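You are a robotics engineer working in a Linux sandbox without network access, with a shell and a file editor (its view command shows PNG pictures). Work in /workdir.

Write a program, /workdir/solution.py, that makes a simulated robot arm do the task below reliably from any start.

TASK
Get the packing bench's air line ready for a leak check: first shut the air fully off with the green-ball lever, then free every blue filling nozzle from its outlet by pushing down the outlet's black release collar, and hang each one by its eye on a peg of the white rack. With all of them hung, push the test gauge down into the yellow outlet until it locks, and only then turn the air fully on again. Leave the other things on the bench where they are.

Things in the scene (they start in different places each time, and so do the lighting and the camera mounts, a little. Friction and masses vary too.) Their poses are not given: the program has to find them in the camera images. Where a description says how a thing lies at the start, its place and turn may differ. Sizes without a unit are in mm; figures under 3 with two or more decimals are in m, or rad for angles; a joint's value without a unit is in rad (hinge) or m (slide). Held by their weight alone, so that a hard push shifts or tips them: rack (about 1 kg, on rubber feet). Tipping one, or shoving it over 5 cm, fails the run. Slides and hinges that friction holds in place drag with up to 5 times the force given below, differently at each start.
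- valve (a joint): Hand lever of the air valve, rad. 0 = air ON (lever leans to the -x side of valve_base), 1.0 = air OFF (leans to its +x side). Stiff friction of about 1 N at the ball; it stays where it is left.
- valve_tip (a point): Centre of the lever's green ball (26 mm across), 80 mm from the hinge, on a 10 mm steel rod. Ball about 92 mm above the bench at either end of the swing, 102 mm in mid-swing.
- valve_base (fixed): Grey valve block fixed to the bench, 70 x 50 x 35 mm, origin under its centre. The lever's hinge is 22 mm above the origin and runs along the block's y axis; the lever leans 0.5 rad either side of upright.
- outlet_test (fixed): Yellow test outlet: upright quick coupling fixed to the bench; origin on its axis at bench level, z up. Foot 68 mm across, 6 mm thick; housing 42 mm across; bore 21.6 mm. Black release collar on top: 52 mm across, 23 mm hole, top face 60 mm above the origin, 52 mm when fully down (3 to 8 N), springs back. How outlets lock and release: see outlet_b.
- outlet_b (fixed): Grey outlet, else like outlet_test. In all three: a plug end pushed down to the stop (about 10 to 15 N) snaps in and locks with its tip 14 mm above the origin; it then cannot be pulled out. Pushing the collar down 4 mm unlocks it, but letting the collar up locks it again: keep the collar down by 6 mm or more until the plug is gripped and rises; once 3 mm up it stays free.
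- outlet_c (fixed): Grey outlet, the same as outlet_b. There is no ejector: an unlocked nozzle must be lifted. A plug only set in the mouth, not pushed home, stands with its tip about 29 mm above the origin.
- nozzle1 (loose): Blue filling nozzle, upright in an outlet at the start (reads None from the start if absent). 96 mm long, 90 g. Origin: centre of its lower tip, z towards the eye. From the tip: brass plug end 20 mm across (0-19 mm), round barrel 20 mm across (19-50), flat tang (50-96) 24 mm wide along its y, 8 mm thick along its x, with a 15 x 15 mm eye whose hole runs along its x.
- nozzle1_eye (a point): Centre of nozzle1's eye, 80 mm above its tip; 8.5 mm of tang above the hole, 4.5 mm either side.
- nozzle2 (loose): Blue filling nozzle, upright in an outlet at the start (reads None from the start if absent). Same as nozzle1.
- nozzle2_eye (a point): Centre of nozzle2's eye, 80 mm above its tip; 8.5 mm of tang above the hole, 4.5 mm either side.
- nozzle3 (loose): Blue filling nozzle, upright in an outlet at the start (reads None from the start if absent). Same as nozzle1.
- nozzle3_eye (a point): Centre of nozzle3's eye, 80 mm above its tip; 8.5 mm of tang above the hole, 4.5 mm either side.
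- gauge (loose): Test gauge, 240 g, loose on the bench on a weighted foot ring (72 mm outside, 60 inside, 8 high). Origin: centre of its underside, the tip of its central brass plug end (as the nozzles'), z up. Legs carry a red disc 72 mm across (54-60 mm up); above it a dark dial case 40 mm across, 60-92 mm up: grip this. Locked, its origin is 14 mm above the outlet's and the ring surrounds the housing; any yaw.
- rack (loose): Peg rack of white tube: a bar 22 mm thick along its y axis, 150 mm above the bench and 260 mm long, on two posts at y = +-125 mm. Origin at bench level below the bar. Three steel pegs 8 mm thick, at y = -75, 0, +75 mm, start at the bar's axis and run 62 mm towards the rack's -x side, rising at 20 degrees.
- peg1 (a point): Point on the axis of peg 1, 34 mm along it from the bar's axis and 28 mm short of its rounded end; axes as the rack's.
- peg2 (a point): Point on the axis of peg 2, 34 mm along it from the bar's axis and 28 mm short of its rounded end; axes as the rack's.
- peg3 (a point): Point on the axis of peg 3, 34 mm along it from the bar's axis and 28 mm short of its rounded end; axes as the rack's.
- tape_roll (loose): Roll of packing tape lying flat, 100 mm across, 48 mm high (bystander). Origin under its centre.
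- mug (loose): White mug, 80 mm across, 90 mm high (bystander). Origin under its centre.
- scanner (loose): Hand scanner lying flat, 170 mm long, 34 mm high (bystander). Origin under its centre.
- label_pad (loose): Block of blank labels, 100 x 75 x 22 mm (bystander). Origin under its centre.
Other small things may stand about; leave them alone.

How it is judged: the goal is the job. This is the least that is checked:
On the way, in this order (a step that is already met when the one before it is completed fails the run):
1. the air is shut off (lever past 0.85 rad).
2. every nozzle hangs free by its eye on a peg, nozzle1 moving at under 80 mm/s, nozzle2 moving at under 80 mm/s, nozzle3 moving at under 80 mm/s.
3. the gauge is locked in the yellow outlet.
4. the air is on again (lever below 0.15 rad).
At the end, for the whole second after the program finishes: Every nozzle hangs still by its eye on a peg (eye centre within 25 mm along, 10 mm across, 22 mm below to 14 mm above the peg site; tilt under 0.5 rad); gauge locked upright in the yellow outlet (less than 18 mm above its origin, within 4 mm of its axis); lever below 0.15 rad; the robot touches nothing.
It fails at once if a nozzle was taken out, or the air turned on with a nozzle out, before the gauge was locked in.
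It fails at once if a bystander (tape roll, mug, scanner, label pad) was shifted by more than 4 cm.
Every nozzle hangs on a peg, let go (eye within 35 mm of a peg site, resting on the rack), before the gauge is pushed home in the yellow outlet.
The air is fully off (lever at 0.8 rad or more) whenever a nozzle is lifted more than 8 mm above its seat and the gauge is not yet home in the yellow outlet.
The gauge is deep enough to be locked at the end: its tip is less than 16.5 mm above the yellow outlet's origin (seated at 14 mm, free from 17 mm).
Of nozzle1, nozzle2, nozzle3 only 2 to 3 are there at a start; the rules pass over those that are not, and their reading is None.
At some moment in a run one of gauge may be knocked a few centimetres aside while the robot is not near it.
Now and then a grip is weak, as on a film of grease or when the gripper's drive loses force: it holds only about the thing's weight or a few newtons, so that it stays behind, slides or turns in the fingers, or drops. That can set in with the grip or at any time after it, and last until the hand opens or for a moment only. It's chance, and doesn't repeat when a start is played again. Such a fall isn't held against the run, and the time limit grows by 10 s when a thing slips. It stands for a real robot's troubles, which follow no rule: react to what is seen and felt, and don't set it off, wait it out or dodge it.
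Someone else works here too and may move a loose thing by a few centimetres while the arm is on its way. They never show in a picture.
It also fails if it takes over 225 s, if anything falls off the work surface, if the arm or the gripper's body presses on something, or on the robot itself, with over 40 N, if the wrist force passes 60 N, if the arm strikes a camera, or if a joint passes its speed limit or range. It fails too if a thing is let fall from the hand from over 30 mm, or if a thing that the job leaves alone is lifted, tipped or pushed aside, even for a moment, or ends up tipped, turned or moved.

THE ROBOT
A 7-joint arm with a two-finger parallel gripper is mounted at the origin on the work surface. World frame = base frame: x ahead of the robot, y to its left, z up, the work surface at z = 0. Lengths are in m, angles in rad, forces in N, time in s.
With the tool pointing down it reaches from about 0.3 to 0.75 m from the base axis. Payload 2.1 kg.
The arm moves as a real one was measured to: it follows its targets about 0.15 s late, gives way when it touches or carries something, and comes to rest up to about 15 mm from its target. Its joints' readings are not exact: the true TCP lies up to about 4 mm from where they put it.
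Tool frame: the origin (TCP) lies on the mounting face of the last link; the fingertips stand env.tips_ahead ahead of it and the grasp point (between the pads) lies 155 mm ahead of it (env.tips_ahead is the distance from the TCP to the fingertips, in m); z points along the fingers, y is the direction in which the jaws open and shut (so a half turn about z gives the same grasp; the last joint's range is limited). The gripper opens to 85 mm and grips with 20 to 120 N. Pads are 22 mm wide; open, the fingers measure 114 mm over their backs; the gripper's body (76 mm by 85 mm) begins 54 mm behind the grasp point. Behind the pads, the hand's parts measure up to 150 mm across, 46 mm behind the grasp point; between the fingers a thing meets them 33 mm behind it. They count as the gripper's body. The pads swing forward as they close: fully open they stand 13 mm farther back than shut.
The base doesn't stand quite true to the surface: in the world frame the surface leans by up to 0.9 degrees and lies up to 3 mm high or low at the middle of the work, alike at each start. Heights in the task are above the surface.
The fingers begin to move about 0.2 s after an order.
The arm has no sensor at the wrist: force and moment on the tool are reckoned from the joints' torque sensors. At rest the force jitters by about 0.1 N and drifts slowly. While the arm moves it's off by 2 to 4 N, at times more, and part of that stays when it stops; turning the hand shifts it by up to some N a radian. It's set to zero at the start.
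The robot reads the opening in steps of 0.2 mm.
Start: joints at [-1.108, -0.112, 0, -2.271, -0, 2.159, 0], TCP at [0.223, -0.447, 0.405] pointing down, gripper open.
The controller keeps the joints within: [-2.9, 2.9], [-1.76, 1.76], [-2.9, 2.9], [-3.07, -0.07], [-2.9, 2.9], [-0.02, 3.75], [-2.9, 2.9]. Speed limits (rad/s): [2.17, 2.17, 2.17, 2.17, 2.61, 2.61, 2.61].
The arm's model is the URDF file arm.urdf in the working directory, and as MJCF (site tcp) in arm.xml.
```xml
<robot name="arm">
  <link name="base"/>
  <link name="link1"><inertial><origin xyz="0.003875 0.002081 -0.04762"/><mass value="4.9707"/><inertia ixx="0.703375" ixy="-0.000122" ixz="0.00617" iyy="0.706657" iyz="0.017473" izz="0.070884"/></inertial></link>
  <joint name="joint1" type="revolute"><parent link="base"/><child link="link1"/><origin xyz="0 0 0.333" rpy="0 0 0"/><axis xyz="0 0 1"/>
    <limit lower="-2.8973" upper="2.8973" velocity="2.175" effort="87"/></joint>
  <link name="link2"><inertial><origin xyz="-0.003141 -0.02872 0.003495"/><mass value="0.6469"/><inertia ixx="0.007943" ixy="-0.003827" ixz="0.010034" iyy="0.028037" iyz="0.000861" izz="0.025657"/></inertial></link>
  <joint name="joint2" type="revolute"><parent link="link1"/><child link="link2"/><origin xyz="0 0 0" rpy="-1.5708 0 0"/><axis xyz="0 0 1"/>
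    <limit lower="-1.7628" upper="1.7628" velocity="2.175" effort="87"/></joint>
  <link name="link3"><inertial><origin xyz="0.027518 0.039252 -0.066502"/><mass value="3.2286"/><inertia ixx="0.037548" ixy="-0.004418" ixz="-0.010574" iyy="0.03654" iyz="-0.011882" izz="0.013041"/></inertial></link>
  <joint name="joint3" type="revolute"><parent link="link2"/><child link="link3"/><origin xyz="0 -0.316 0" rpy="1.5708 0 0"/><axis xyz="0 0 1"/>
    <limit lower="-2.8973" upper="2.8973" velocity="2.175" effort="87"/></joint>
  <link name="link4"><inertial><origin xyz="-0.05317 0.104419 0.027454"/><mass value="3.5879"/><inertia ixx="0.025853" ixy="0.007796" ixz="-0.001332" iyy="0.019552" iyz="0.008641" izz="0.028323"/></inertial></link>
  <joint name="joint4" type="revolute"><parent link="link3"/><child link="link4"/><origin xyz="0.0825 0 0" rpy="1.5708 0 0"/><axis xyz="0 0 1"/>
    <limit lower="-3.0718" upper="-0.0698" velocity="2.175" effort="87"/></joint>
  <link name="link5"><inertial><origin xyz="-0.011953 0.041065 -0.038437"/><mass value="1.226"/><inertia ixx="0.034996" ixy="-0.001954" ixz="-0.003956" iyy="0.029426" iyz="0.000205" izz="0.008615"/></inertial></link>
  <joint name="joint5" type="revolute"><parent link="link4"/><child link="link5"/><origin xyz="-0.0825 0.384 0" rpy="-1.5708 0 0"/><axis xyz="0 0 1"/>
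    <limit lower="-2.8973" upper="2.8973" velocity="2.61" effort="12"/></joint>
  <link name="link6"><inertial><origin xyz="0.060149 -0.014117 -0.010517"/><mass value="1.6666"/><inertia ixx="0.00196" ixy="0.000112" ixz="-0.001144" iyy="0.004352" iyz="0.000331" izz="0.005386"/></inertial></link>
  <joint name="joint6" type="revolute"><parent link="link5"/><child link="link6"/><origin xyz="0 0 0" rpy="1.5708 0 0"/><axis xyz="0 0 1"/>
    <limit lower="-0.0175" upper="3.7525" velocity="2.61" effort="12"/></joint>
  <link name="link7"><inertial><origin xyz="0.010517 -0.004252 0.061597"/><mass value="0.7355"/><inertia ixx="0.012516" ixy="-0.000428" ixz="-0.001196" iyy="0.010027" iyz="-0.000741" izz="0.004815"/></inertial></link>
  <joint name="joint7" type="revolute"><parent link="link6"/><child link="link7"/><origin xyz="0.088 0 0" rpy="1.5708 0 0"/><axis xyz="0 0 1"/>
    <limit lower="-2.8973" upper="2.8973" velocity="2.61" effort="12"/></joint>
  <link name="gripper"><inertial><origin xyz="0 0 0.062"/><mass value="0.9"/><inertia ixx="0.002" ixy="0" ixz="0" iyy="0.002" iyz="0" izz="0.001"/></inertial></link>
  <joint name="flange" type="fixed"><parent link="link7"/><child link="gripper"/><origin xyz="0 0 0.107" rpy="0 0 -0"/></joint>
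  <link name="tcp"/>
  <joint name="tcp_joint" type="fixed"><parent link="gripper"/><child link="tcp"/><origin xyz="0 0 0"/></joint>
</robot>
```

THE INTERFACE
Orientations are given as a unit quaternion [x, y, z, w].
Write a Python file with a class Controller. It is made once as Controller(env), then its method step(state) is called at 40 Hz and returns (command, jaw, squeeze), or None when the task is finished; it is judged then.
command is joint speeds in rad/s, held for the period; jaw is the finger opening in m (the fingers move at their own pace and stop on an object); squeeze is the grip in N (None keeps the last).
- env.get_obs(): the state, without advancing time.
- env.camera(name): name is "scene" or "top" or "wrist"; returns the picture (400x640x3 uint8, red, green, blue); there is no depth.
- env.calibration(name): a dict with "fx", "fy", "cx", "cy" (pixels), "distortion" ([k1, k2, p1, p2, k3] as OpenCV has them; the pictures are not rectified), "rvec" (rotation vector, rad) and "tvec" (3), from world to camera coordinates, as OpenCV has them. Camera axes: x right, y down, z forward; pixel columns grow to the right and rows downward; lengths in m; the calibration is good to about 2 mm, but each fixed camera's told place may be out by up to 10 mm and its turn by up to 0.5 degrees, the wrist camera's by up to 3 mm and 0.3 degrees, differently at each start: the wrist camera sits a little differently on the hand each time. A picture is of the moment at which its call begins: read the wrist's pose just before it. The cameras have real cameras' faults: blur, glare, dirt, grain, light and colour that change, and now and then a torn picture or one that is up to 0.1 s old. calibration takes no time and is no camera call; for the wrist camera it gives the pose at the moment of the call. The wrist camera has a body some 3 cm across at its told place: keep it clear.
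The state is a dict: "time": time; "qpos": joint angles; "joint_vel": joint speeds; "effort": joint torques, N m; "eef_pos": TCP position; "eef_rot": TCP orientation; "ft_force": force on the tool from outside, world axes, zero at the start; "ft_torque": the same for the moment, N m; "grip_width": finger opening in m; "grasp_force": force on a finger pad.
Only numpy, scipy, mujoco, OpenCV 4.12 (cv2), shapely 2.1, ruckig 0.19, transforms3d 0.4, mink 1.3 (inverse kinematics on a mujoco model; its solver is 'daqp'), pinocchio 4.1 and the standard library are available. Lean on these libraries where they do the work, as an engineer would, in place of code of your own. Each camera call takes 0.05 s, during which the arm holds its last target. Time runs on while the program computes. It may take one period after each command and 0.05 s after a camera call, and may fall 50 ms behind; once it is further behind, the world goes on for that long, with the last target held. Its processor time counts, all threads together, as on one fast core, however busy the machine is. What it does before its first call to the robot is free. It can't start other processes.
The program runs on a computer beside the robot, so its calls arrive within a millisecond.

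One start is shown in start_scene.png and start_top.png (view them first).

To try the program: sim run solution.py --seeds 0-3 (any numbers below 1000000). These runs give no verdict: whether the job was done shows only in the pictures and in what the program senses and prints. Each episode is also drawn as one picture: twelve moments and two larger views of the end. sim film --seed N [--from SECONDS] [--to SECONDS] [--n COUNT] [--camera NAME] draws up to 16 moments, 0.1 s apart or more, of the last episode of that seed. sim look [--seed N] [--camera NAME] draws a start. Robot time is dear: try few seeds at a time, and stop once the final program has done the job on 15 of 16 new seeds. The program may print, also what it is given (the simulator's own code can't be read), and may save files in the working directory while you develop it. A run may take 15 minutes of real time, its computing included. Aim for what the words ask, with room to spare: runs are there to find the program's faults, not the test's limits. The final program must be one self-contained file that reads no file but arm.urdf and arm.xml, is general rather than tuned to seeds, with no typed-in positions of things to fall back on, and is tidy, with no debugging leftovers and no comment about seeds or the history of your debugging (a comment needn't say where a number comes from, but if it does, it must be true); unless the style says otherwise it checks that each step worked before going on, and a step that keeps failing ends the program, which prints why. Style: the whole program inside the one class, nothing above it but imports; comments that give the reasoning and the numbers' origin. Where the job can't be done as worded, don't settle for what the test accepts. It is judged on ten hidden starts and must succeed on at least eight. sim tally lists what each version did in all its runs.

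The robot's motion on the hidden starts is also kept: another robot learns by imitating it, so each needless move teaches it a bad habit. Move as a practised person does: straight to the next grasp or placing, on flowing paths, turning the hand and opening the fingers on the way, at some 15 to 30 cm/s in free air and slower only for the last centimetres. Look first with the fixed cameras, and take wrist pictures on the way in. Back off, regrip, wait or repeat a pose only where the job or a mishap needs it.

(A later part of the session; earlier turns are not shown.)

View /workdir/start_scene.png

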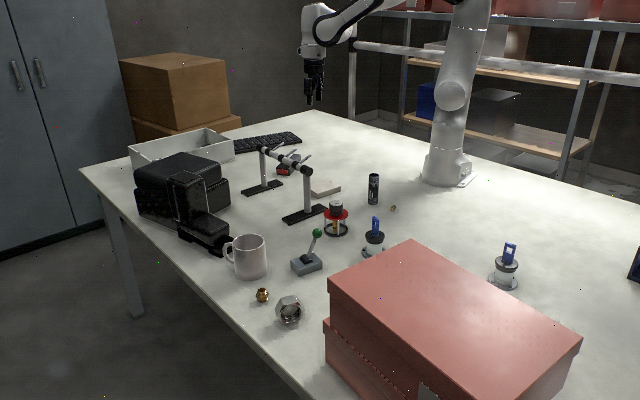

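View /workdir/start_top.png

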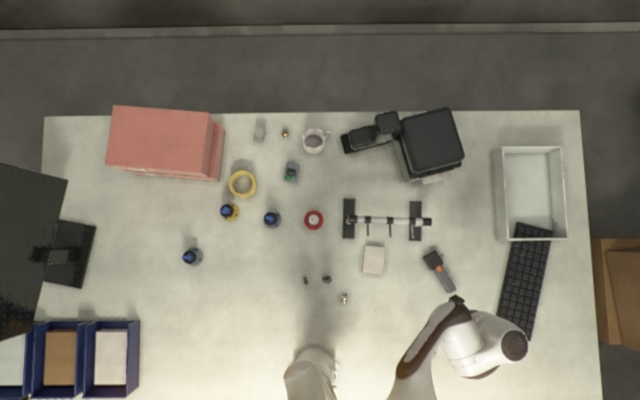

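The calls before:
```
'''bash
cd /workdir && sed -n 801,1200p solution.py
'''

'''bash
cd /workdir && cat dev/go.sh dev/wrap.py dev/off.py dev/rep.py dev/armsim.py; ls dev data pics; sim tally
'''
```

```text
        labels, rows = np.zeros_like(view.mask), []
        camera = R.T @ (-view.R.T @ view.t - p)
        for paint, part in sorted(shape, key=lambda item: -np.linalg.norm(item[1].mean(0) - camera)):
            pixels = self.project(view, part @ R.T + p).clip(-3000, 3000)
            a = cv2.convexHull(pixels.astype(np.float32), returnPoints=False)[:, 0]
            cv2.fillConvexPoly(labels, np.rint(pixels[a] * 8).astype(np.int32), paint, shift=3)
            if paint != self.HIDE:
                b = np.roll(a, -1)
                side = pixels[b] - pixels[a]
                length = np.hypot(*side.T) + 1e-9
                end = np.cumsum(length)
                along = np.arange(step / 2, min(end[-1], 1500), step)
                i = np.searchsorted(end, along)
                left = ((end[i] - along) / length[i])[:, None]
                rows.append(np.c_[part[a[i]] * left + part[b[i]] * (1 - left),
                                  side[i, ::-1] * (1, -1) / length[i, None], np.full(len(i), paint)])
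        labels[view.mask > 0] = self.HIDE
        labels[:3] = labels[-3:] = labels[:, :3] = labels[:, -3:] = self.HIDE
        rows = np.vstack(rows)
        points, normals, paints = rows[:, :3], rows[:, 3:5], rows[:, 5].astype(int)
        pixels = self.project(view, points @ R.T + p)

        def label(offset):
            x, y = np.rint(pixels + offset * normals).astype(int).T
            return labels[y.clip(0, labels.shape[0] - 1), x.clip(0, labels.shape[1] - 1)]
        keep = label(-1.5) == paints
        dark = (self.DARK, self.STEEL)
        for beyond in (label(1.5), label(3.5)):
            keep &= (beyond != paints) & (beyond != self.HIDE) & ~(np.isin(beyond, dark) & np.isin(paints, dark))
            keep &= (paints != self.WHITE) | (beyond == self.DARK)  # white only shows against black
        return points[keep], normals[keep], paints[keep]

    def edges(self, view, pixels, normals, paints, reach):
        """Offset along each normal to the steepest fall of its paint's tint, and that fall's size."""
        offsets = np.arange(-reach - 1, reach + 1.1, 0.5)
        lines = pixels[:, None] + offsets[:, None] * normals[:, None]
        profile = np.zeros(lines.shape[:2])
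        for paint in set(paints):
            profile[paints == paint] = self.sample(self.tint(view, paint), lines[paints == paint])
        fall, offsets, row = profile[:, :-2] - profile[:, 2:], offsets[1:-1], np.arange(len(pixels))
        peaks = fall[:, 1:-1] * ((fall[:, 1:-1] >= fall[:, :-2]) & (fall[:, 1:-1] >= fall[:, 2:]))
        i = np.argmax(peaks * np.exp(-0.5 * (offsets[1:-1] / reach) ** 2), axis=1) + 1
        a, b, c = fall[row, i - 1], fall[row, i], fall[row, i + 1]
        shift = np.clip(0.25 * (a - c) / np.minimum(a - 2 * b + c, -1e-9), -0.25, 0.25)
        return offsets[i] + shift, peaks[row, i - 1].clip(0)

    def fit(self, view, shape, R, p, spread, reaches=(8, 5, 3, 2.5)):
        """Pull a shape's outline onto the picture's edges, within about spread of the given pose."""
        moved, prior = np.zeros(6), np.diag(1 / np.square(spread))
        for n, reach in enumerate(reaches):
            points, normals, paints = self.outline(view, shape, R, p)
            if len(points) < 20:
                return None
            pixels = self.project(view, points @ R.T + p)
            offset, fall = self.edges(view, pixels, normals, paints, reach)
            found = pixels + offset[:, None] * normals
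            trust = fall ** 2 / (fall ** 2 + 0.012 ** 2)
            for _ in range(3):
                arms = points @ R.T
                pixels = self.project(view, arms + p)
                miss = ((found - pixels) * normals).sum(1)
                depth = (arms + p) @ view.R[2] + view.t[2]
                slope = np.c_[normals * np.diag(view.K)[:2], ((view.K[:2, 2] - pixels) * normals).sum(1)]
                slope = slope / depth[:, None] @ view.R
                J = np.c_[slope, np.cross(arms, slope)]
                weight = trust / (1 + (4 * miss / reach) ** 2)
                information = J.T @ (weight[:, None] * J)
                change = np.linalg.solve(information + prior, J.T @ (weight * miss) - prior @ moved)
                moved += change
                p, R = p + change[:3], Rotation.from_rotvec(change[3:]).as_matrix() @ R
            if n % 2:
                yield
        hit = trust * (np.abs(miss) < 1.2)
        return Record(R=R, p=p, information=information, pull=prior @ moved, good=hit.mean(),
                      by_paint={paint: hit[paints == paint].mean() for paint in set(paints)},
                      centre=(points @ R.T + p).mean(0), pixels=pixels, hit=hit)

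    def search(self, view, shape, poses, span):
        """Slide each pose's outline up to span pixels; returns the best pose, shifted level to match."""
        span, slopes, best = int(span / 2), {}, (None, None, -1)
        for n, (R, p) in enumerate(poses):
            points, normals, paints = self.outline(view, shape, R, p, step=6)
            if len(points) < 10:
                continue
            points = points @ R.T + p
            score = np.zeros((2 * span + 1, 2 * span + 1), np.float32)
            for paint in set(paints):
                if paint not in slopes:
                    small = cv2.pyrDown(self.tint(view, paint))
                    gx, gy = (cv2.Sobel(small, -1, *axis, scale=-1 / 8) for axis in ((1, 0), (0, 1)))
                    scale = (view.mask[::2, ::2] == 0) / (cv2.magnitude(gx, gy) + 0.015)
                    slopes[paint] = np.pad([gx * scale, gy * scale], ((0, 0), (span, span), (span, span)))
                # Colours say more than light and dark do, which every shadow has.
                mine = paints == paint
                weight = (2 if paint >= self.SLATE else 1) / (mine.sum() + 10)
                pixels = np.rint(self.project(view, points[mine]) / 2).astype(int)
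                for (x, y), (nx, ny) in zip(pixels, (normals[mine] * weight).tolist()):
                    gx, gy = slopes[paint][:, y:y + 2 * span + 1, x:x + 2 * span + 1]
                    score += nx * gx + ny * gy
            if score.max() > best[2]:
                y, x = np.unravel_index(score.argmax(), score.shape)
                centre = points.mean(0)
                pixel = self.project(view, centre) + 2 * (np.array([x, y]) - span)
                best = R, p + self.on_level(view, pixel, centre[2]) - centre, score.max()
            if n % 3 == 2:
                yield
        return best[:2]

    @staticmethod
    def on_level(view, pixel, height):
        camera, ray = -view.R.T @ view.t, view.R.T @ np.linalg.solve(view.K, [*pixel, 1])
        return camera + ray * (height - camera[2]) / ray[2]

    def find_camera_mount(self):
        """The wrist camera's told place is up to 3 mm out; the open pads show by how much."""
        for _ in range(self.TRIES):
            view = yield from self.wrist_view()
            view.mask[:] = 0
            fit = yield from self.fit(view.from_tool, view.hand, np.eye(3), np.zeros(3),
                                      [0.003] * 3 + [1e-5] * 3, (10, 6, 3, 2.5))
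            if fit and fit.good > 0.45:
                self.mount = fit.p
                return
        raise self.Failure('the wrist camera does not show the fingers')

    # ---------------------------------------------------------------- where things are

    def add_thing(self, name, place, yaw, yaw_spread, height, **more):
        """Enter a thing in the Kalman filter.

        The state starts with what all share: the wrist camera's turn (3), principal point (2) and
        focal length (1), the bench's height and lean (3), and the top camera's shift (2). Each thing
        adds its place and turn (6) and the error of its apparent size (1), which a single picture
        mistakes for distance.
        """
        if not self.things:
            self.covariance = np.diag(np.square([.004, .004, .004, .008, .008, .005, .003, .009, .009, .012, .012]))
            self.bench = np.zeros(5)
        n = len(self.covariance)
        link = np.zeros((7, 5))
        link[2, :3] = 1, place[1], 0.5 - place[0]
        link[3, 1] = link[4, 2] = link[0, 3] = link[1, 4] = 1
        grow = np.vstack([np.eye(n), np.zeros((7, n))])
        grow[n:, 6:11] = link
        self.covariance = grow @ self.covariance @ grow.T
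        self.covariance[n:, n:] += np.diag(np.square([.006, .006, .0012, .003, .003, yaw_spread, .008]))
        thing = Record(name=name, R=self.turn(yaw), p=np.r_[place[:2], 0], size=0., height=height,
                       index=slice(n, n + 7), **more)
        self.correct(thing, link @ self.bench)
        self.things.append(thing)
        return thing

    @staticmethod
    def correct(thing, change):
        thing.p = thing.p + change[:3]
        thing.R = Rotation.from_rotvec(change[3:6]).as_matrix() @ thing.R
        thing.size += change[6]

    def blur(self, thing, place, yaw):
        """Admit new doubt about a thing: the joints' errors change with the pose, and things get moved."""
        self.covariance[thing.index, thing.index] += np.diag(np.square([place, place, min(place, .001), 0, 0, yaw, 0]))

    def in_sight(self, thing):
        """Whether the thing is in the wrist picture above the fingers, or beside them."""
        _, (x, y, z) = self.in_tool(thing.R, thing.p + (0, 0, thing.height))
        ahead, aside = (x + 0.076) / (z - 0.031), abs(y + 0.01) / (z - 0.031)
        return -0.05 < ahead < 0.5 + 0.35 * aside and aside < (0.9 if thing is self.rack else 0.65)

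    def look(self, thing):
        """Take a wrist picture and let it correct the thing's pose; false if it does not show it."""
        view = yield from self.wrist_view()
        shape, loose = self.shape(thing), thing is self.rack or thing is self.gauge
        doubt = np.sqrt(np.diag(self.covariance)[thing.index])
        camera = -view.R.T @ view.t
        # A picture may be up to 0.1 s old, which smears what it says along the hand's motion.
        smear = -view.twist[:3] - np.cross(view.twist[3:], thing.p - view.tip)
        reach = max(3 * doubt[:2].max() + 0.1 * np.linalg.norm(smear) + 0.006, 0.05 * loose)
        span = min(reach * view.K[0, 0] / np.linalg.norm(thing.p + (0, 0, thing.height) - camera), 100)
        paints = {paint for paint, _ in shape}
        turned = thing is self.rack or self.BLUE in paints
        yaw_step = 0.06 if thing is self.rack else 0.26
        count = int(min(2.5 * doubt[5], 1.6) / yaw_step) * turned
        poses = [(self.turn(k * yaw_step) @ thing.R, thing.p) for k in range(-count, count + 1)]
        R, p = yield from self.search(view, shape, poses, span)
        fit = R is not None and (yield from self.fit(view, shape, R, p, [.01, .01, .005, .01, .01, .2 if turned else .001]))
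        main = next(paint for paint in (self.BLUE, self.YELLOW, self.RED, self.GREEN, self.DARK) if paint in paints)
        if not fit or fit.good < 0.35 or fit.by_paint.get(main, 0) < 0.45:
            if loose:
                self.blur(thing, 0.01, 0.06)
            return False
        self.update(thing, view, fit, smear)
        if thing is self.lever and len(thing.sightings) < 5:
            yield from self.sight_valve(view, fit)
        elif self.BLUE in paints and abs(self.yaw(thing.R) - 0.2) > np.pi / 2 + 0.1:
            thing.R = thing.R @ self.turn(np.pi)  # the same grasp with less turning
        return True

    def sight_valve(self, view, ball):
        """Find the block beside the ball, and from it the lever's direction and angle.

        The block's top is bluish, unlike its shadow, but faintly, so the median of all sightings counts.
        """
        lever = self.lever
        at, hub = self.ball_at(lever.angle), self.rod((0, -14.3, 23.5), (0, 14.3, 23.5), 12.3)
        shape = [(self.SLATE, self.box((-34, 34), (-23.5, 23.5), (23, 24))), (self.DARK, hub[hub[:, 2] > 0.023]),
                 (self.HIDE, self.rod(0.15 * at + (0, 0, 19), at, 6, 8)), (self.HIDE, self.ball(at, 15))]
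        centre = self.on_level(view, self.project(view, ball.p), lever.p[2])
        count = 4 if len(lever.sightings) >= 2 else 7
        turns = [self.turn(lever.yaw + 0.12 * k) for k in range(-count, count + 1)]
        R, p = yield from self.search(view, shape, [(R, centre - R @ at / 1000) for R in turns], 8)
        fit = R is not None and (yield from self.fit(view, shape, R, p, (.005, .005, .002, .005, .005, .1), (5, 3, 2.5)))
        if fit and fit.good > 0.2:
            lever.sightings.append(self.yaw(fit.R))
            lever.yaw = np.median(lever.sightings)
            lever.angle += (self.lever_angle(centre - fit.p) - lever.angle) / len(lever.sightings)

    def update(self, thing, view, fit, smear):
        """The Kalman filter's update with a fitted pose."""
        # Neighbouring edge points err together, so each counts for less than one, and the whole
        # outline may be off by the joints' play.
        seen = np.r_[fit.p - thing.p, Rotation.from_matrix(fit.R @ thing.R.T).as_rotvec()]
        ray = fit.centre + view.R.T @ view.t
        seen[:3] -= thing.size * ray
        information, pull = fit.information / 4, fit.pull / 4
        stale = 0.04 * np.r_[smear, -view.twist[3:]]
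        noise = np.diag(np.square([0.0003] * 3 + [0.002] * 3)) + np.outer(stale, stale)
        noise[:3, :3] += np.outer(ray, ray) * (0.02 if thing is self.lever else 0.004) ** 2
        soften = np.linalg.inv(np.eye(6) + information @ noise)
        information, pull = soften @ information, soften @ (information @ seen + pull)
        J = np.zeros((6, len(self.covariance)))
        J[:, thing.index] = np.c_[np.eye(6), np.r_[ray, 0, 0, 0]]
        J[:, :3] = np.vstack([self.skew(fit.p - view.tip), -np.eye(3)]) @ view.tool_R
        J[:3, 3:6] = view.R.T * (1, 1, -1) * ((fit.centre - view.tip) @ view.R[2])
        for last in (False, True):
            gain = self.covariance @ J.T @ np.linalg.inv(np.eye(6) + information @ J @ self.covariance @ J.T)
            change = gain @ pull
            surprise = change @ np.linalg.solve(self.covariance, change)
            if surprise < 25 or last:
                break
            # Too far from what was believed: blame the thing, not the camera or the bench.
            self.blur(thing, 0.03, 0.3)
        self.covariance = self.covariance - gain @ information @ J @ self.covariance
        self.covariance = (self.covariance + self.covariance.T) / 2
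        self.lens = self.lens + change[:6]
        self.bench = self.bench + change[6:11]
        for other in self.things:
            self.correct(other, change[other.index])

    # ---------------------------------------------------------------- the top camera

    def make_plan_grid(self):
        """A plan of the bench in 3 mm cells, and the part of it in reach ahead of the robot."""
        self.grid = np.stack(np.meshgrid(np.arange(0.15, 0.9, 0.003), np.arange(-0.7, 0.7, 0.003), indexing='ij'), -1)
        radius = np.linalg.norm(self.grid, axis=2)
        self.in_reach = (self.grid[..., 0] > 0.25) & (radius > 0.3) & (radius < 0.74)

    def top_view(self):
        """The median of three top pictures, which drops a torn one, as plans at chosen heights."""
        a, b, c = (self.env.camera('top') for _ in range(3))
        self.state = self.env.get_obs()
        view = self.make_view(np.maximum(np.minimum(a, b), np.minimum(np.maximum(a, b), c)), self.env.calibration('top'))

        def plan(image, height):
            M = view.K @ np.c_[view.R[:, 1] * 0.003, view.R[:, 0] * 0.003, view.R @ [*self.grid[0, 0], height] + view.t]
            return cv2.warpPerspective(image, M, self.in_reach.shape[::-1], borderMode=cv2.BORDER_REPLICATE,
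                                       flags=cv2.INTER_LINEAR | cv2.WARP_INVERSE_MAP)
        bench = np.median(plan(view.image, 0)[self.in_reach][::7], axis=0).clip(1)
        red, green, blue = cv2.split(cv2.GaussianBlur((view.image / bench).astype(np.float32), (0, 0), 0.7))
        return Record(plan=plan, grey=(red + green + blue) / 3, red=(red - green - abs(green - blue) / 2).clip(0),
                      green=green - np.maximum(red, blue), blue=blue - np.maximum(red, green),
                      yellow=(np.minimum(red, green) - blue).clip(0))

    @staticmethod
    def ring(plan, inner, outer):
        """Mean of a plan over a ring (radii in mm) round each cell."""
        k = 3 * np.arange(-(outer // 3), outer // 3 + 1)
        radius = np.hypot(k[:, None], k)
        kernel = ((radius >= inner) & (radius <= outer)).astype(np.float32)
        return cv2.filter2D(plan, -1, kernel / kernel.sum())

    def beyond(self, place, radius):
        return np.linalg.norm(self.grid - place[:2], axis=2) > radius

    def peak(self, score):
        cell = np.unravel_index(score.argmax(), score.shape)
        return self.grid[cell], score[cell]

    def spot_gauge(self, top):
        red = top.plan(top.red, 0.06)
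        score = self.ring(red, 24, 34) - np.maximum(self.ring(red, 0, 14), self.ring(red, 42, 52))
        return self.peak(score * self.in_reach)

    def spot_rack(self, top):
        """Place and yaw at which both feet and the three sleeves are darker than their surroundings."""
        low, high = (np.pad(cv2.blur(top.plan(top.grey, z), (k, k)), 70, 'edge') for z, k in ((0.005, 5), (0.15, 3)))
        rows, columns = self.in_reach.shape
        capped = lambda contrast: contrast / (0.2 + np.abs(contrast))
        best = 0, None, None
        for yaw in np.arange(-1.2, 1.2, 0.06):  # the pegs must face the robot to be of use
            R = self.turn(yaw)[:2, :2] / 3

            def at(plan, x, y):
                i, j = np.rint(R @ (x, y)).astype(int) + 70
                return plan[i:i + rows:2, j:j + columns:2]
            score = sum(capped(np.minimum(at(low, x, y - 36), at(low, x, y + 36)) - at(low, x, y))
                        for x in (-55, -30, 30, 55) for y in (-125, 125))
            score += sum(capped(at(high, 0, y + aside) - at(high, 0, y)) for y in (-75, 0, 75) for aside in (-24, 24))
            score *= self.in_reach[::2, ::2] / 14
            if score.max() > best[0]:
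                best = score.max(), self.grid[::2, ::2][np.unravel_index(score.argmax(), score.shape)], yaw
        if best[0] < 0.3:
            raise self.Failure('the top camera does not show the rack')
        return best[1:]

    def survey(self):
        top, ring = self.top_view(), self.ring
        place, yaw = self.spot_rack(top)
        self.rack = self.add_thing('rack', place, yaw, 0.07, 0.16)
        self.gauge = self.add_thing('gauge', self.spot_gauge(top)[0], 0, 0.001, 0.06, lifted=False)

        # With the air on, the block lies to one side of the ball: the darkest side.
        green = top.plan(top.green, 0.092)
        ball, _ = self.peak((ring(green, 0, 11) - ring(green.clip(0), 20, 30)) * self.in_reach)
        yaws = np.arange(-1.5, 1.5, 0.1)
        blocks = ball - self.ball_at(0)[0] / 1000 * np.c_[np.cos(yaws), np.sin(yaws)]
        cells = (blocks - self.grid[0, 0])[None, :, ::-1] / 0.003
        best = self.sample(ring(top.plan(top.grey, 0.03), 0, 24), cells).argmin()
        self.lever = self.add_thing('lever', ball, 0, 0.001, 0., angle=0.04, sightings=[])
        self.lever.yaw, self.lever.p[2] = yaws[best], 0.093

        # Outlets are dark discs. The tape roll is yellow too, and its hole looks blue by contrast.
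        yellow = top.plan(top.yellow, 0.04)
        tape, _ = self.peak(ring(yellow, 38, 50) - np.maximum(ring(yellow, 0, 24), ring(yellow, 58, 68)))
        grey = top.plan(top.grey, 0.06)
        dark = (1 - ring(grey, 12, 25) / ring(grey, 36, 50)).clip(0)
        free = self.in_reach & self.beyond(tape, 0.07) & self.beyond(self.gauge.p, 0.05) & self.beyond(blocks[best], 0.05)
        for y in (-0.125, 0, 0.125):
            free &= self.beyond(self.rack.p + y * self.rack.R[:, 1], 0.07)
        yellow = top.plan(top.yellow, 0.015) * self.beyond(tape, 0.06)
        test, _ = self.peak((ring(yellow, 20, 36) - ring(yellow, 46, 58)) * dark * free)
        self.test_outlet = self.add_thing('yellow outlet', test, 0.2, 0.7, 0.07, full=False, seat=0.014)
        self.outlets = [self.test_outlet]

        # Dividing by the collar's contrast keeps a nozzle under a smudge or glare in the running.
        blue, dark = top.plan(top.blue, 0.09), cv2.dilate(dark, np.ones((5, 5)))
        score = ring(blue, 0, 9) - np.maximum(ring(blue.clip(-0.04), 18, 28), ring(blue.clip(0), 42, 54))
        score *= np.minimum(dark / 0.2, 1) / (dark + 0.2) * free
        for n in range(3):
            place, strength = self.peak(score)
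            if n == 2 and strength < 0.1:
                break
            score *= self.beyond(place, 0.06)
            if np.linalg.norm(place - test) < 0.04:
                self.test_outlet.full = True
            else:
                self.outlets.append(self.add_thing('outlet', place, 0.2, 0.7, 0.07, full=True, seat=0.014))
        self.say(f'{len(self.full_outlets())} nozzles seen')
```

```text
#!/bin/bash
cd /workdir; cat solution.py ${2:-dev/wrap.py} > dev/cur.py; sim run dev/cur.py --seeds $1 > data/out.txt; cat data/out.txt; cat data/out.txt >> data/all.txt
python3 - <<'P'
import re,os,glob,pickle
for blk in re.split(r'(?=^seed \d+:)',open('data/out.txt').read(),flags=re.M):
    a=re.match(r'seed (\d+):',blk);b=re.search(r'dump (\d+)',blk)
    if a and b: 
        d=pickle.load(open('data/run_%s.pkl'%b[1],'rb'));im=sum((pickle.load(open(f,'rb')) for f in sorted(glob.glob('data/run_%s_*.img'%b[1]))),[])
        for v,i in zip(d['pics'],im):v.image=i
        pickle.dump(d,open('data/r%s.pkl'%a[1],'wb'))
        for f in glob.glob('data/run_%s[._]*'%b[1]):os.remove(f)
P


import pickle, os, time, copy, traceback
Base = Controller
class Controller(Base):
    def __init__(s, env):
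        super().__init__(env); s.LOG=[]; s.PICS=[]; s.FITS=[]; s.MSG=[]; s.LOOKS=[]
    def say(s,t): s.MSG.append((s.now,t)); super().say(t)
    def wrist_view(s,*a,**k):
        v=yield from super().wrist_view(*a,**k); v.n=v.from_tool.n=len(s.PICS); v.time=s.now; v.width=s.state['grip_width'];  s.PICS.append(v); return v
    def fit(s,view,shape,R,p,*a,**k):
        f=yield from super().fit(view,shape,R,p,*a,**k); s.FITS.append(Record(n=view.n,tool=not hasattr(view,'from_tool'),R0=R,p0=p,fit=f,shape=shape,t=s.now)); return f
    def look(s,thing,*a,**k):
        b=copy.copy(thing); k0=len(s.FITS); ok=yield from super().look(thing,*a,**k)
        s.LOOKS.append(Record(t=s.now,n=len(s.PICS)-1,ok=ok,fit=s.FITS[k0].fit if len(s.FITS)>k0 else None,before=b,after=copy.copy(thing),squint=s.lens.copy(),shared=s.bench.copy(),sd=np.sqrt(np.diag(s.covariance))[thing.index])); return ok
    def step(s,st):
        t=time.process_time()
        if len(s.PICS)>1: s.PICS[-2].tints.clear()
        try: r=super().step(st)
        except Exception: print(traceback.format_exc()); r=None
        if r is None or st['time']>130:
            for v in s.PICS:
                v.tints.clear(); v.image=cv2.imencode('.png',v.image,[cv2.IMWRITE_PNG_COMPRESSION,1])[1]; v.mask=cv2.imencode('.png',v.mask)[1]; v.from_tool.image=v.from_tool.mask=None
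            imgs=[v.image for v in s.PICS]
            for v in s.PICS: v.image=None
            for k in range(0,len(imgs),70): pickle.dump(imgs[k:k+70],open('data/run_%d_%d.img'%(os.getpid(),k//70),'wb'))
            pickle.dump(dict(log=s.LOG,pics=s.PICS,fits=s.FITS,msg=s.MSG,looks=s.LOOKS,mount=s.mount),open('data/run_%d.pkl'%os.getpid(),'wb')); print('dump',os.getpid()); return None
        s.LOG.append(dict(st=st,t=s.now,pose=s.pose(),ref=s.reference(np.array([s.now-s.LAG]))[0],cmd=r[0],jaw=r[1],cpu=time.process_time()-t,push=s.push_now.copy(),I=s.integral.copy()))
        return r
import sys;sys.path[:0]=['dev','.']
from load import *;from vis import sheet;import numpy as np
from solution import *
np.set_printoptions(precision=1,suppress=True,linewidth=220)
c=Controller(Record(tips_ahead=.1734))
def drain(g):
    try:
        while 1:next(g)
    except StopIteration as e:return e.value
def draw(v,f,z=3,pad=25,gain=200):
    im=cv2.resize(np.clip(v.image*(gain/v.bench),0,255).astype('u1'),None,fx=z,fy=z,interpolation=cv2.INTER_CUBIC)
    for u,h in zip(f.pixels,f.hit):cv2.circle(im,tuple(np.rint((u+.5)*z-.5).astype(int)),1,(0,255,0) if h>.4 else (255,0,0),-1)
    lo=((f.pixels.min(0)-pad)*z).astype(int).clip(0);hi=((f.pixels.max(0)+pad)*z).astype(int)
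    return im[lo[1]:hi[1],lo[0]:hi[0]]
eul=lambda R:np.degrees(Rotation.from_matrix(R).as_euler('ZYX'))
import sys,pickle,cv2,numpy as np;sys.path.insert(0,'dev')
from plot import plot
from vis import sheet
from scipy.spatial.transform import Rotation
np.set_printoptions(precision=1,suppress=True,linewidth=220)
from load import load
d=load(sys.argv[1]);t0,t1=(float(sys.argv[2]),float(sys.argv[3])) if len(sys.argv)>2 else (0,999)
L=[l for l in d['log'] if t0<=l['t']<=t1];t=[l['t'] for l in L];P=np.array([l['pose'] for l in L]);Rf=np.array([l['ref'] for l in L])
plot(t,[('xy',P[:,:2]),('z',P[:,2]),('speed',np.linalg.norm(np.gradient(P[:,:3],t,axis=0),axis=1)),('err mm',((P-Rf)[:,:3]*1e3).clip(-8,8)),('ang',P[:,3:]),('f',[l['st']['ft_force'] for l in L]),('jaw',[(l['jaw'],l['st']['grip_width'],l['st']['grasp_force']/1e3) for l in L]),('cpu',[min(l['cpu'],.15) for l in L])],'pics/b.png',H=170)
print('mount',d['mount']*1e3)
F={}
for f in d['fits']:F.setdefault(f.n,[]).append(f)
for k in d['looks']:
    if not t0<=k.t<=t1:continue
    v=d['pics'][k.n];f=k.fit;h=np.array([0,0,k.after.height]);c=lambda o:(o.p+o.R@h)*1e3
    print('%5.1f #%d %-6s %d'%(k.t,k.n,k.after.name[:6],k.ok),'v%.2f'%np.linalg.norm(v.twist[:3]),'est',c(k.after),np.degrees(Rotation.from_matrix(k.after.R).as_euler('ZYX')),'fit-est',f and c(f)-c(k.after),f and '%.2f n%d'%(f.good,len(f.hit)),'sq',k.squint*1e3,'sz%.1f'%(k.after.size*100),'sh',k.shared[:3]*1e3)
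I=[]
for n,v in enumerate(d['pics']):
    if not t0<=v.time<=t1:continue
    im=np.clip(v.image*(190/v.bench),0,255).astype('u1');
    for f in [f for f in F.get(n,[]) if f.fit]:
        for u,h in zip(f.fit.pixels,f.fit.hit):cv2.circle(im,tuple(np.rint(u).astype(int)),1,(0,255,0) if h>.4 else (255,0,0),-1)
    cv2.putText(im,'#%d %.1f'%(n,v.time),(5,25),0,.9,(255,0,255),2);I.append(im)
s=1 if len(I)<=12 else .74 if len(I)<=24 else .49
if I:sheet([cv2.resize(i,None,fx=s,fy=s,interpolation=cv2.INTER_AREA) for i in I[:96]],'pics/a.png',1920)
import numpy as np, mujoco
class Arm:
    Kq=np.array([40,30,50,25,35,25,10.]);Dq=np.array([4,6,5,5,3,2,1.]);Kx=np.repeat([750,15.],3);Dx=np.repeat([37,2.],3)
    def __init__(s,q0,F,B,delay=.07,tf=0.005,visc=0):
        s.m=m=mujoco.MjModel.from_xml_path('arm.xml');s.d=mujoco.MjData(m);m.opt.gravity[:]=0;m.opt.timestep=.0025
        m.dof_frictionloss[:]=F;m.dof_solimp[:,:2]=.9999;m.dof_solref[:,0]=.005;m.dof_damping[:]=s.Dq+visc;m.opt.integrator=3
        s.B=np.array(B);s.d.qpos[:]=q0;s.qt=q0.copy();s.qf=q0.copy();s.h=[q0.copy()]*60;s.delay=delay;s.tf=tf;s.J=np.zeros((6,7));s.t=0
    def step(s,v,T=.025):
        for _ in range(int(round(T/.0025))):
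            s.qt=s.qt+v*.0025;s.h.append(s.qt);s.h.pop(0);k=s.delay/.0025;i=int(k)
            s.qf+=(s.h[-1-i]*(1-(k-i))+s.h[-2-i]*(k-i)-s.qf)*(1-np.exp(-.0025/s.tf))
            mujoco.mj_step1(s.m,s.d);mujoco.mj_jacSite(s.m,s.d,s.J[:3],s.J[3:],0);J=s.J;e=s.qf-s.d.qpos
            s.d.qfrc_applied[:]=s.Kq*e+J.T@(s.Kx*(J@e)-s.Dx*(J@s.d.qvel))-s.B
            mujoco.mj_step2(s.m,s.d);s.t+=.0025
if __name__=='__main__':
    import pickle
    from scipy.optimize import least_squares
    np.set_printoptions(precision=4,suppress=True,linewidth=200)
    log,pics=pickle.load(open('data/id1.pkl','rb'))
    t=np.array([l[0]['time'] for l in log]);q=np.array([l[0]['qpos'] for l in log]);qt=np.array([l[1] for l in log])
    def res(p):
        a=Arm(q[0],p[:7],p[7:14],p[14],p[15],p[16]);o=[q[0]]
        for i in range(1,len(t)):
            if t[i]-t[i-1]>.03:a.step(np.zeros(7),t[i]-t[i-1]-.025)
            a.step((qt[i]-qt[i-1])*40);o.append(a.d.qpos.copy())
        return (np.array(o)-q).ravel()*1e3
    p0=np.r_[.7,1.3,.8,.95,.9,.9,.47,0,-.83,-.1,.55,0,-.15,.09,.055,.015,0]
    s=least_squares(lambda p:res(p-1),p0+1,diff_step=2e-3,max_nfev=10);print(s.x-1,s.fun.reshape(-1,7).std(0))
data:
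all.txt
id1.pkl
id2.pkl
out.txt
p
probe.txt
r0.pkl
r1.pkl
r2.pkl
r3.pkl
r4.pkl
r5.pkl

dev:
armsim.py
cur.py
fit.py
go.sh
id1.py
id2.py
id2_tail.py
load.py
off.py
plot.py
probe.py
rep.py
surv.py
t1.py
t2.py
t3.py
t4.py
t5.py
t6.py
t7.py
t8.py
tune.py
v1.py
v2.py
v3.py
v4.py
v5.py
v6.py
v7.py
v8.py
vis.py
wrap.py

pics:
a.png
b.png
c.png
d.png
film_13_0.png
film_38_0.png
film_40_0.png
film_40_1.png
film_41_0.png
film_45_1.png
film_45_2.png
film_45_3.png
film_45_4.png
film_46_1.png
film_50_2.png
film_50_3.png
film_50_4.png
film_50_5.png
look_1.png
look_2.png
s.png
t1.png
t2.png
w.png
version 1, dev/probe.py: 2 runs, on seeds 0-1; peak wrist force 0 N, highest fall 0 mm, largest shift of a thing to be left alone 0 mm
version 2, dev/probe.py: 10 runs, on seeds 2-11; peak wrist force 0 N, highest fall 0 mm, largest shift of a thing to be left alone 0 mm
version 3, dev/id1.py: 1 runs, on seeds 0; peak wrist force 2 N, highest fall 0 mm, largest shift of a thing to be left alone 0 mm
version 4, dev/probe.py: 24 runs, on seeds 12-35; peak wrist force 0 N, highest fall 0 mm, largest shift of a thing to be left alone 0 mm
version 5, dev/cur.py: 1 runs, on seeds 0; peak wrist force 30 N, highest fall 0 mm, largest shift of a thing to be left alone 0 mm
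version 6, dev/cur.py: 2 runs, on seeds 0-1; peak wrist force 32 N, highest fall 0 mm, largest shift of a thing to be left alone 0 mm
version 7, dev/id2.py: 1 runs, on seeds 0; peak wrist force 3 N, highest fall 0 mm, largest shift of a thing to be left alone 0 mm
version 8, dev/cur.py: 4 runs, on seeds 1-4; peak wrist force 13 N, highest fall 0 mm, largest shift of a thing to be left alone 0 mm
version 9, dev/cur.py: 5 runs, on seeds 1-5; peak wrist force 27 N, highest fall 56 mm, largest shift of a thing to be left alone 7 mm
The program as it stands hasn't run.
```

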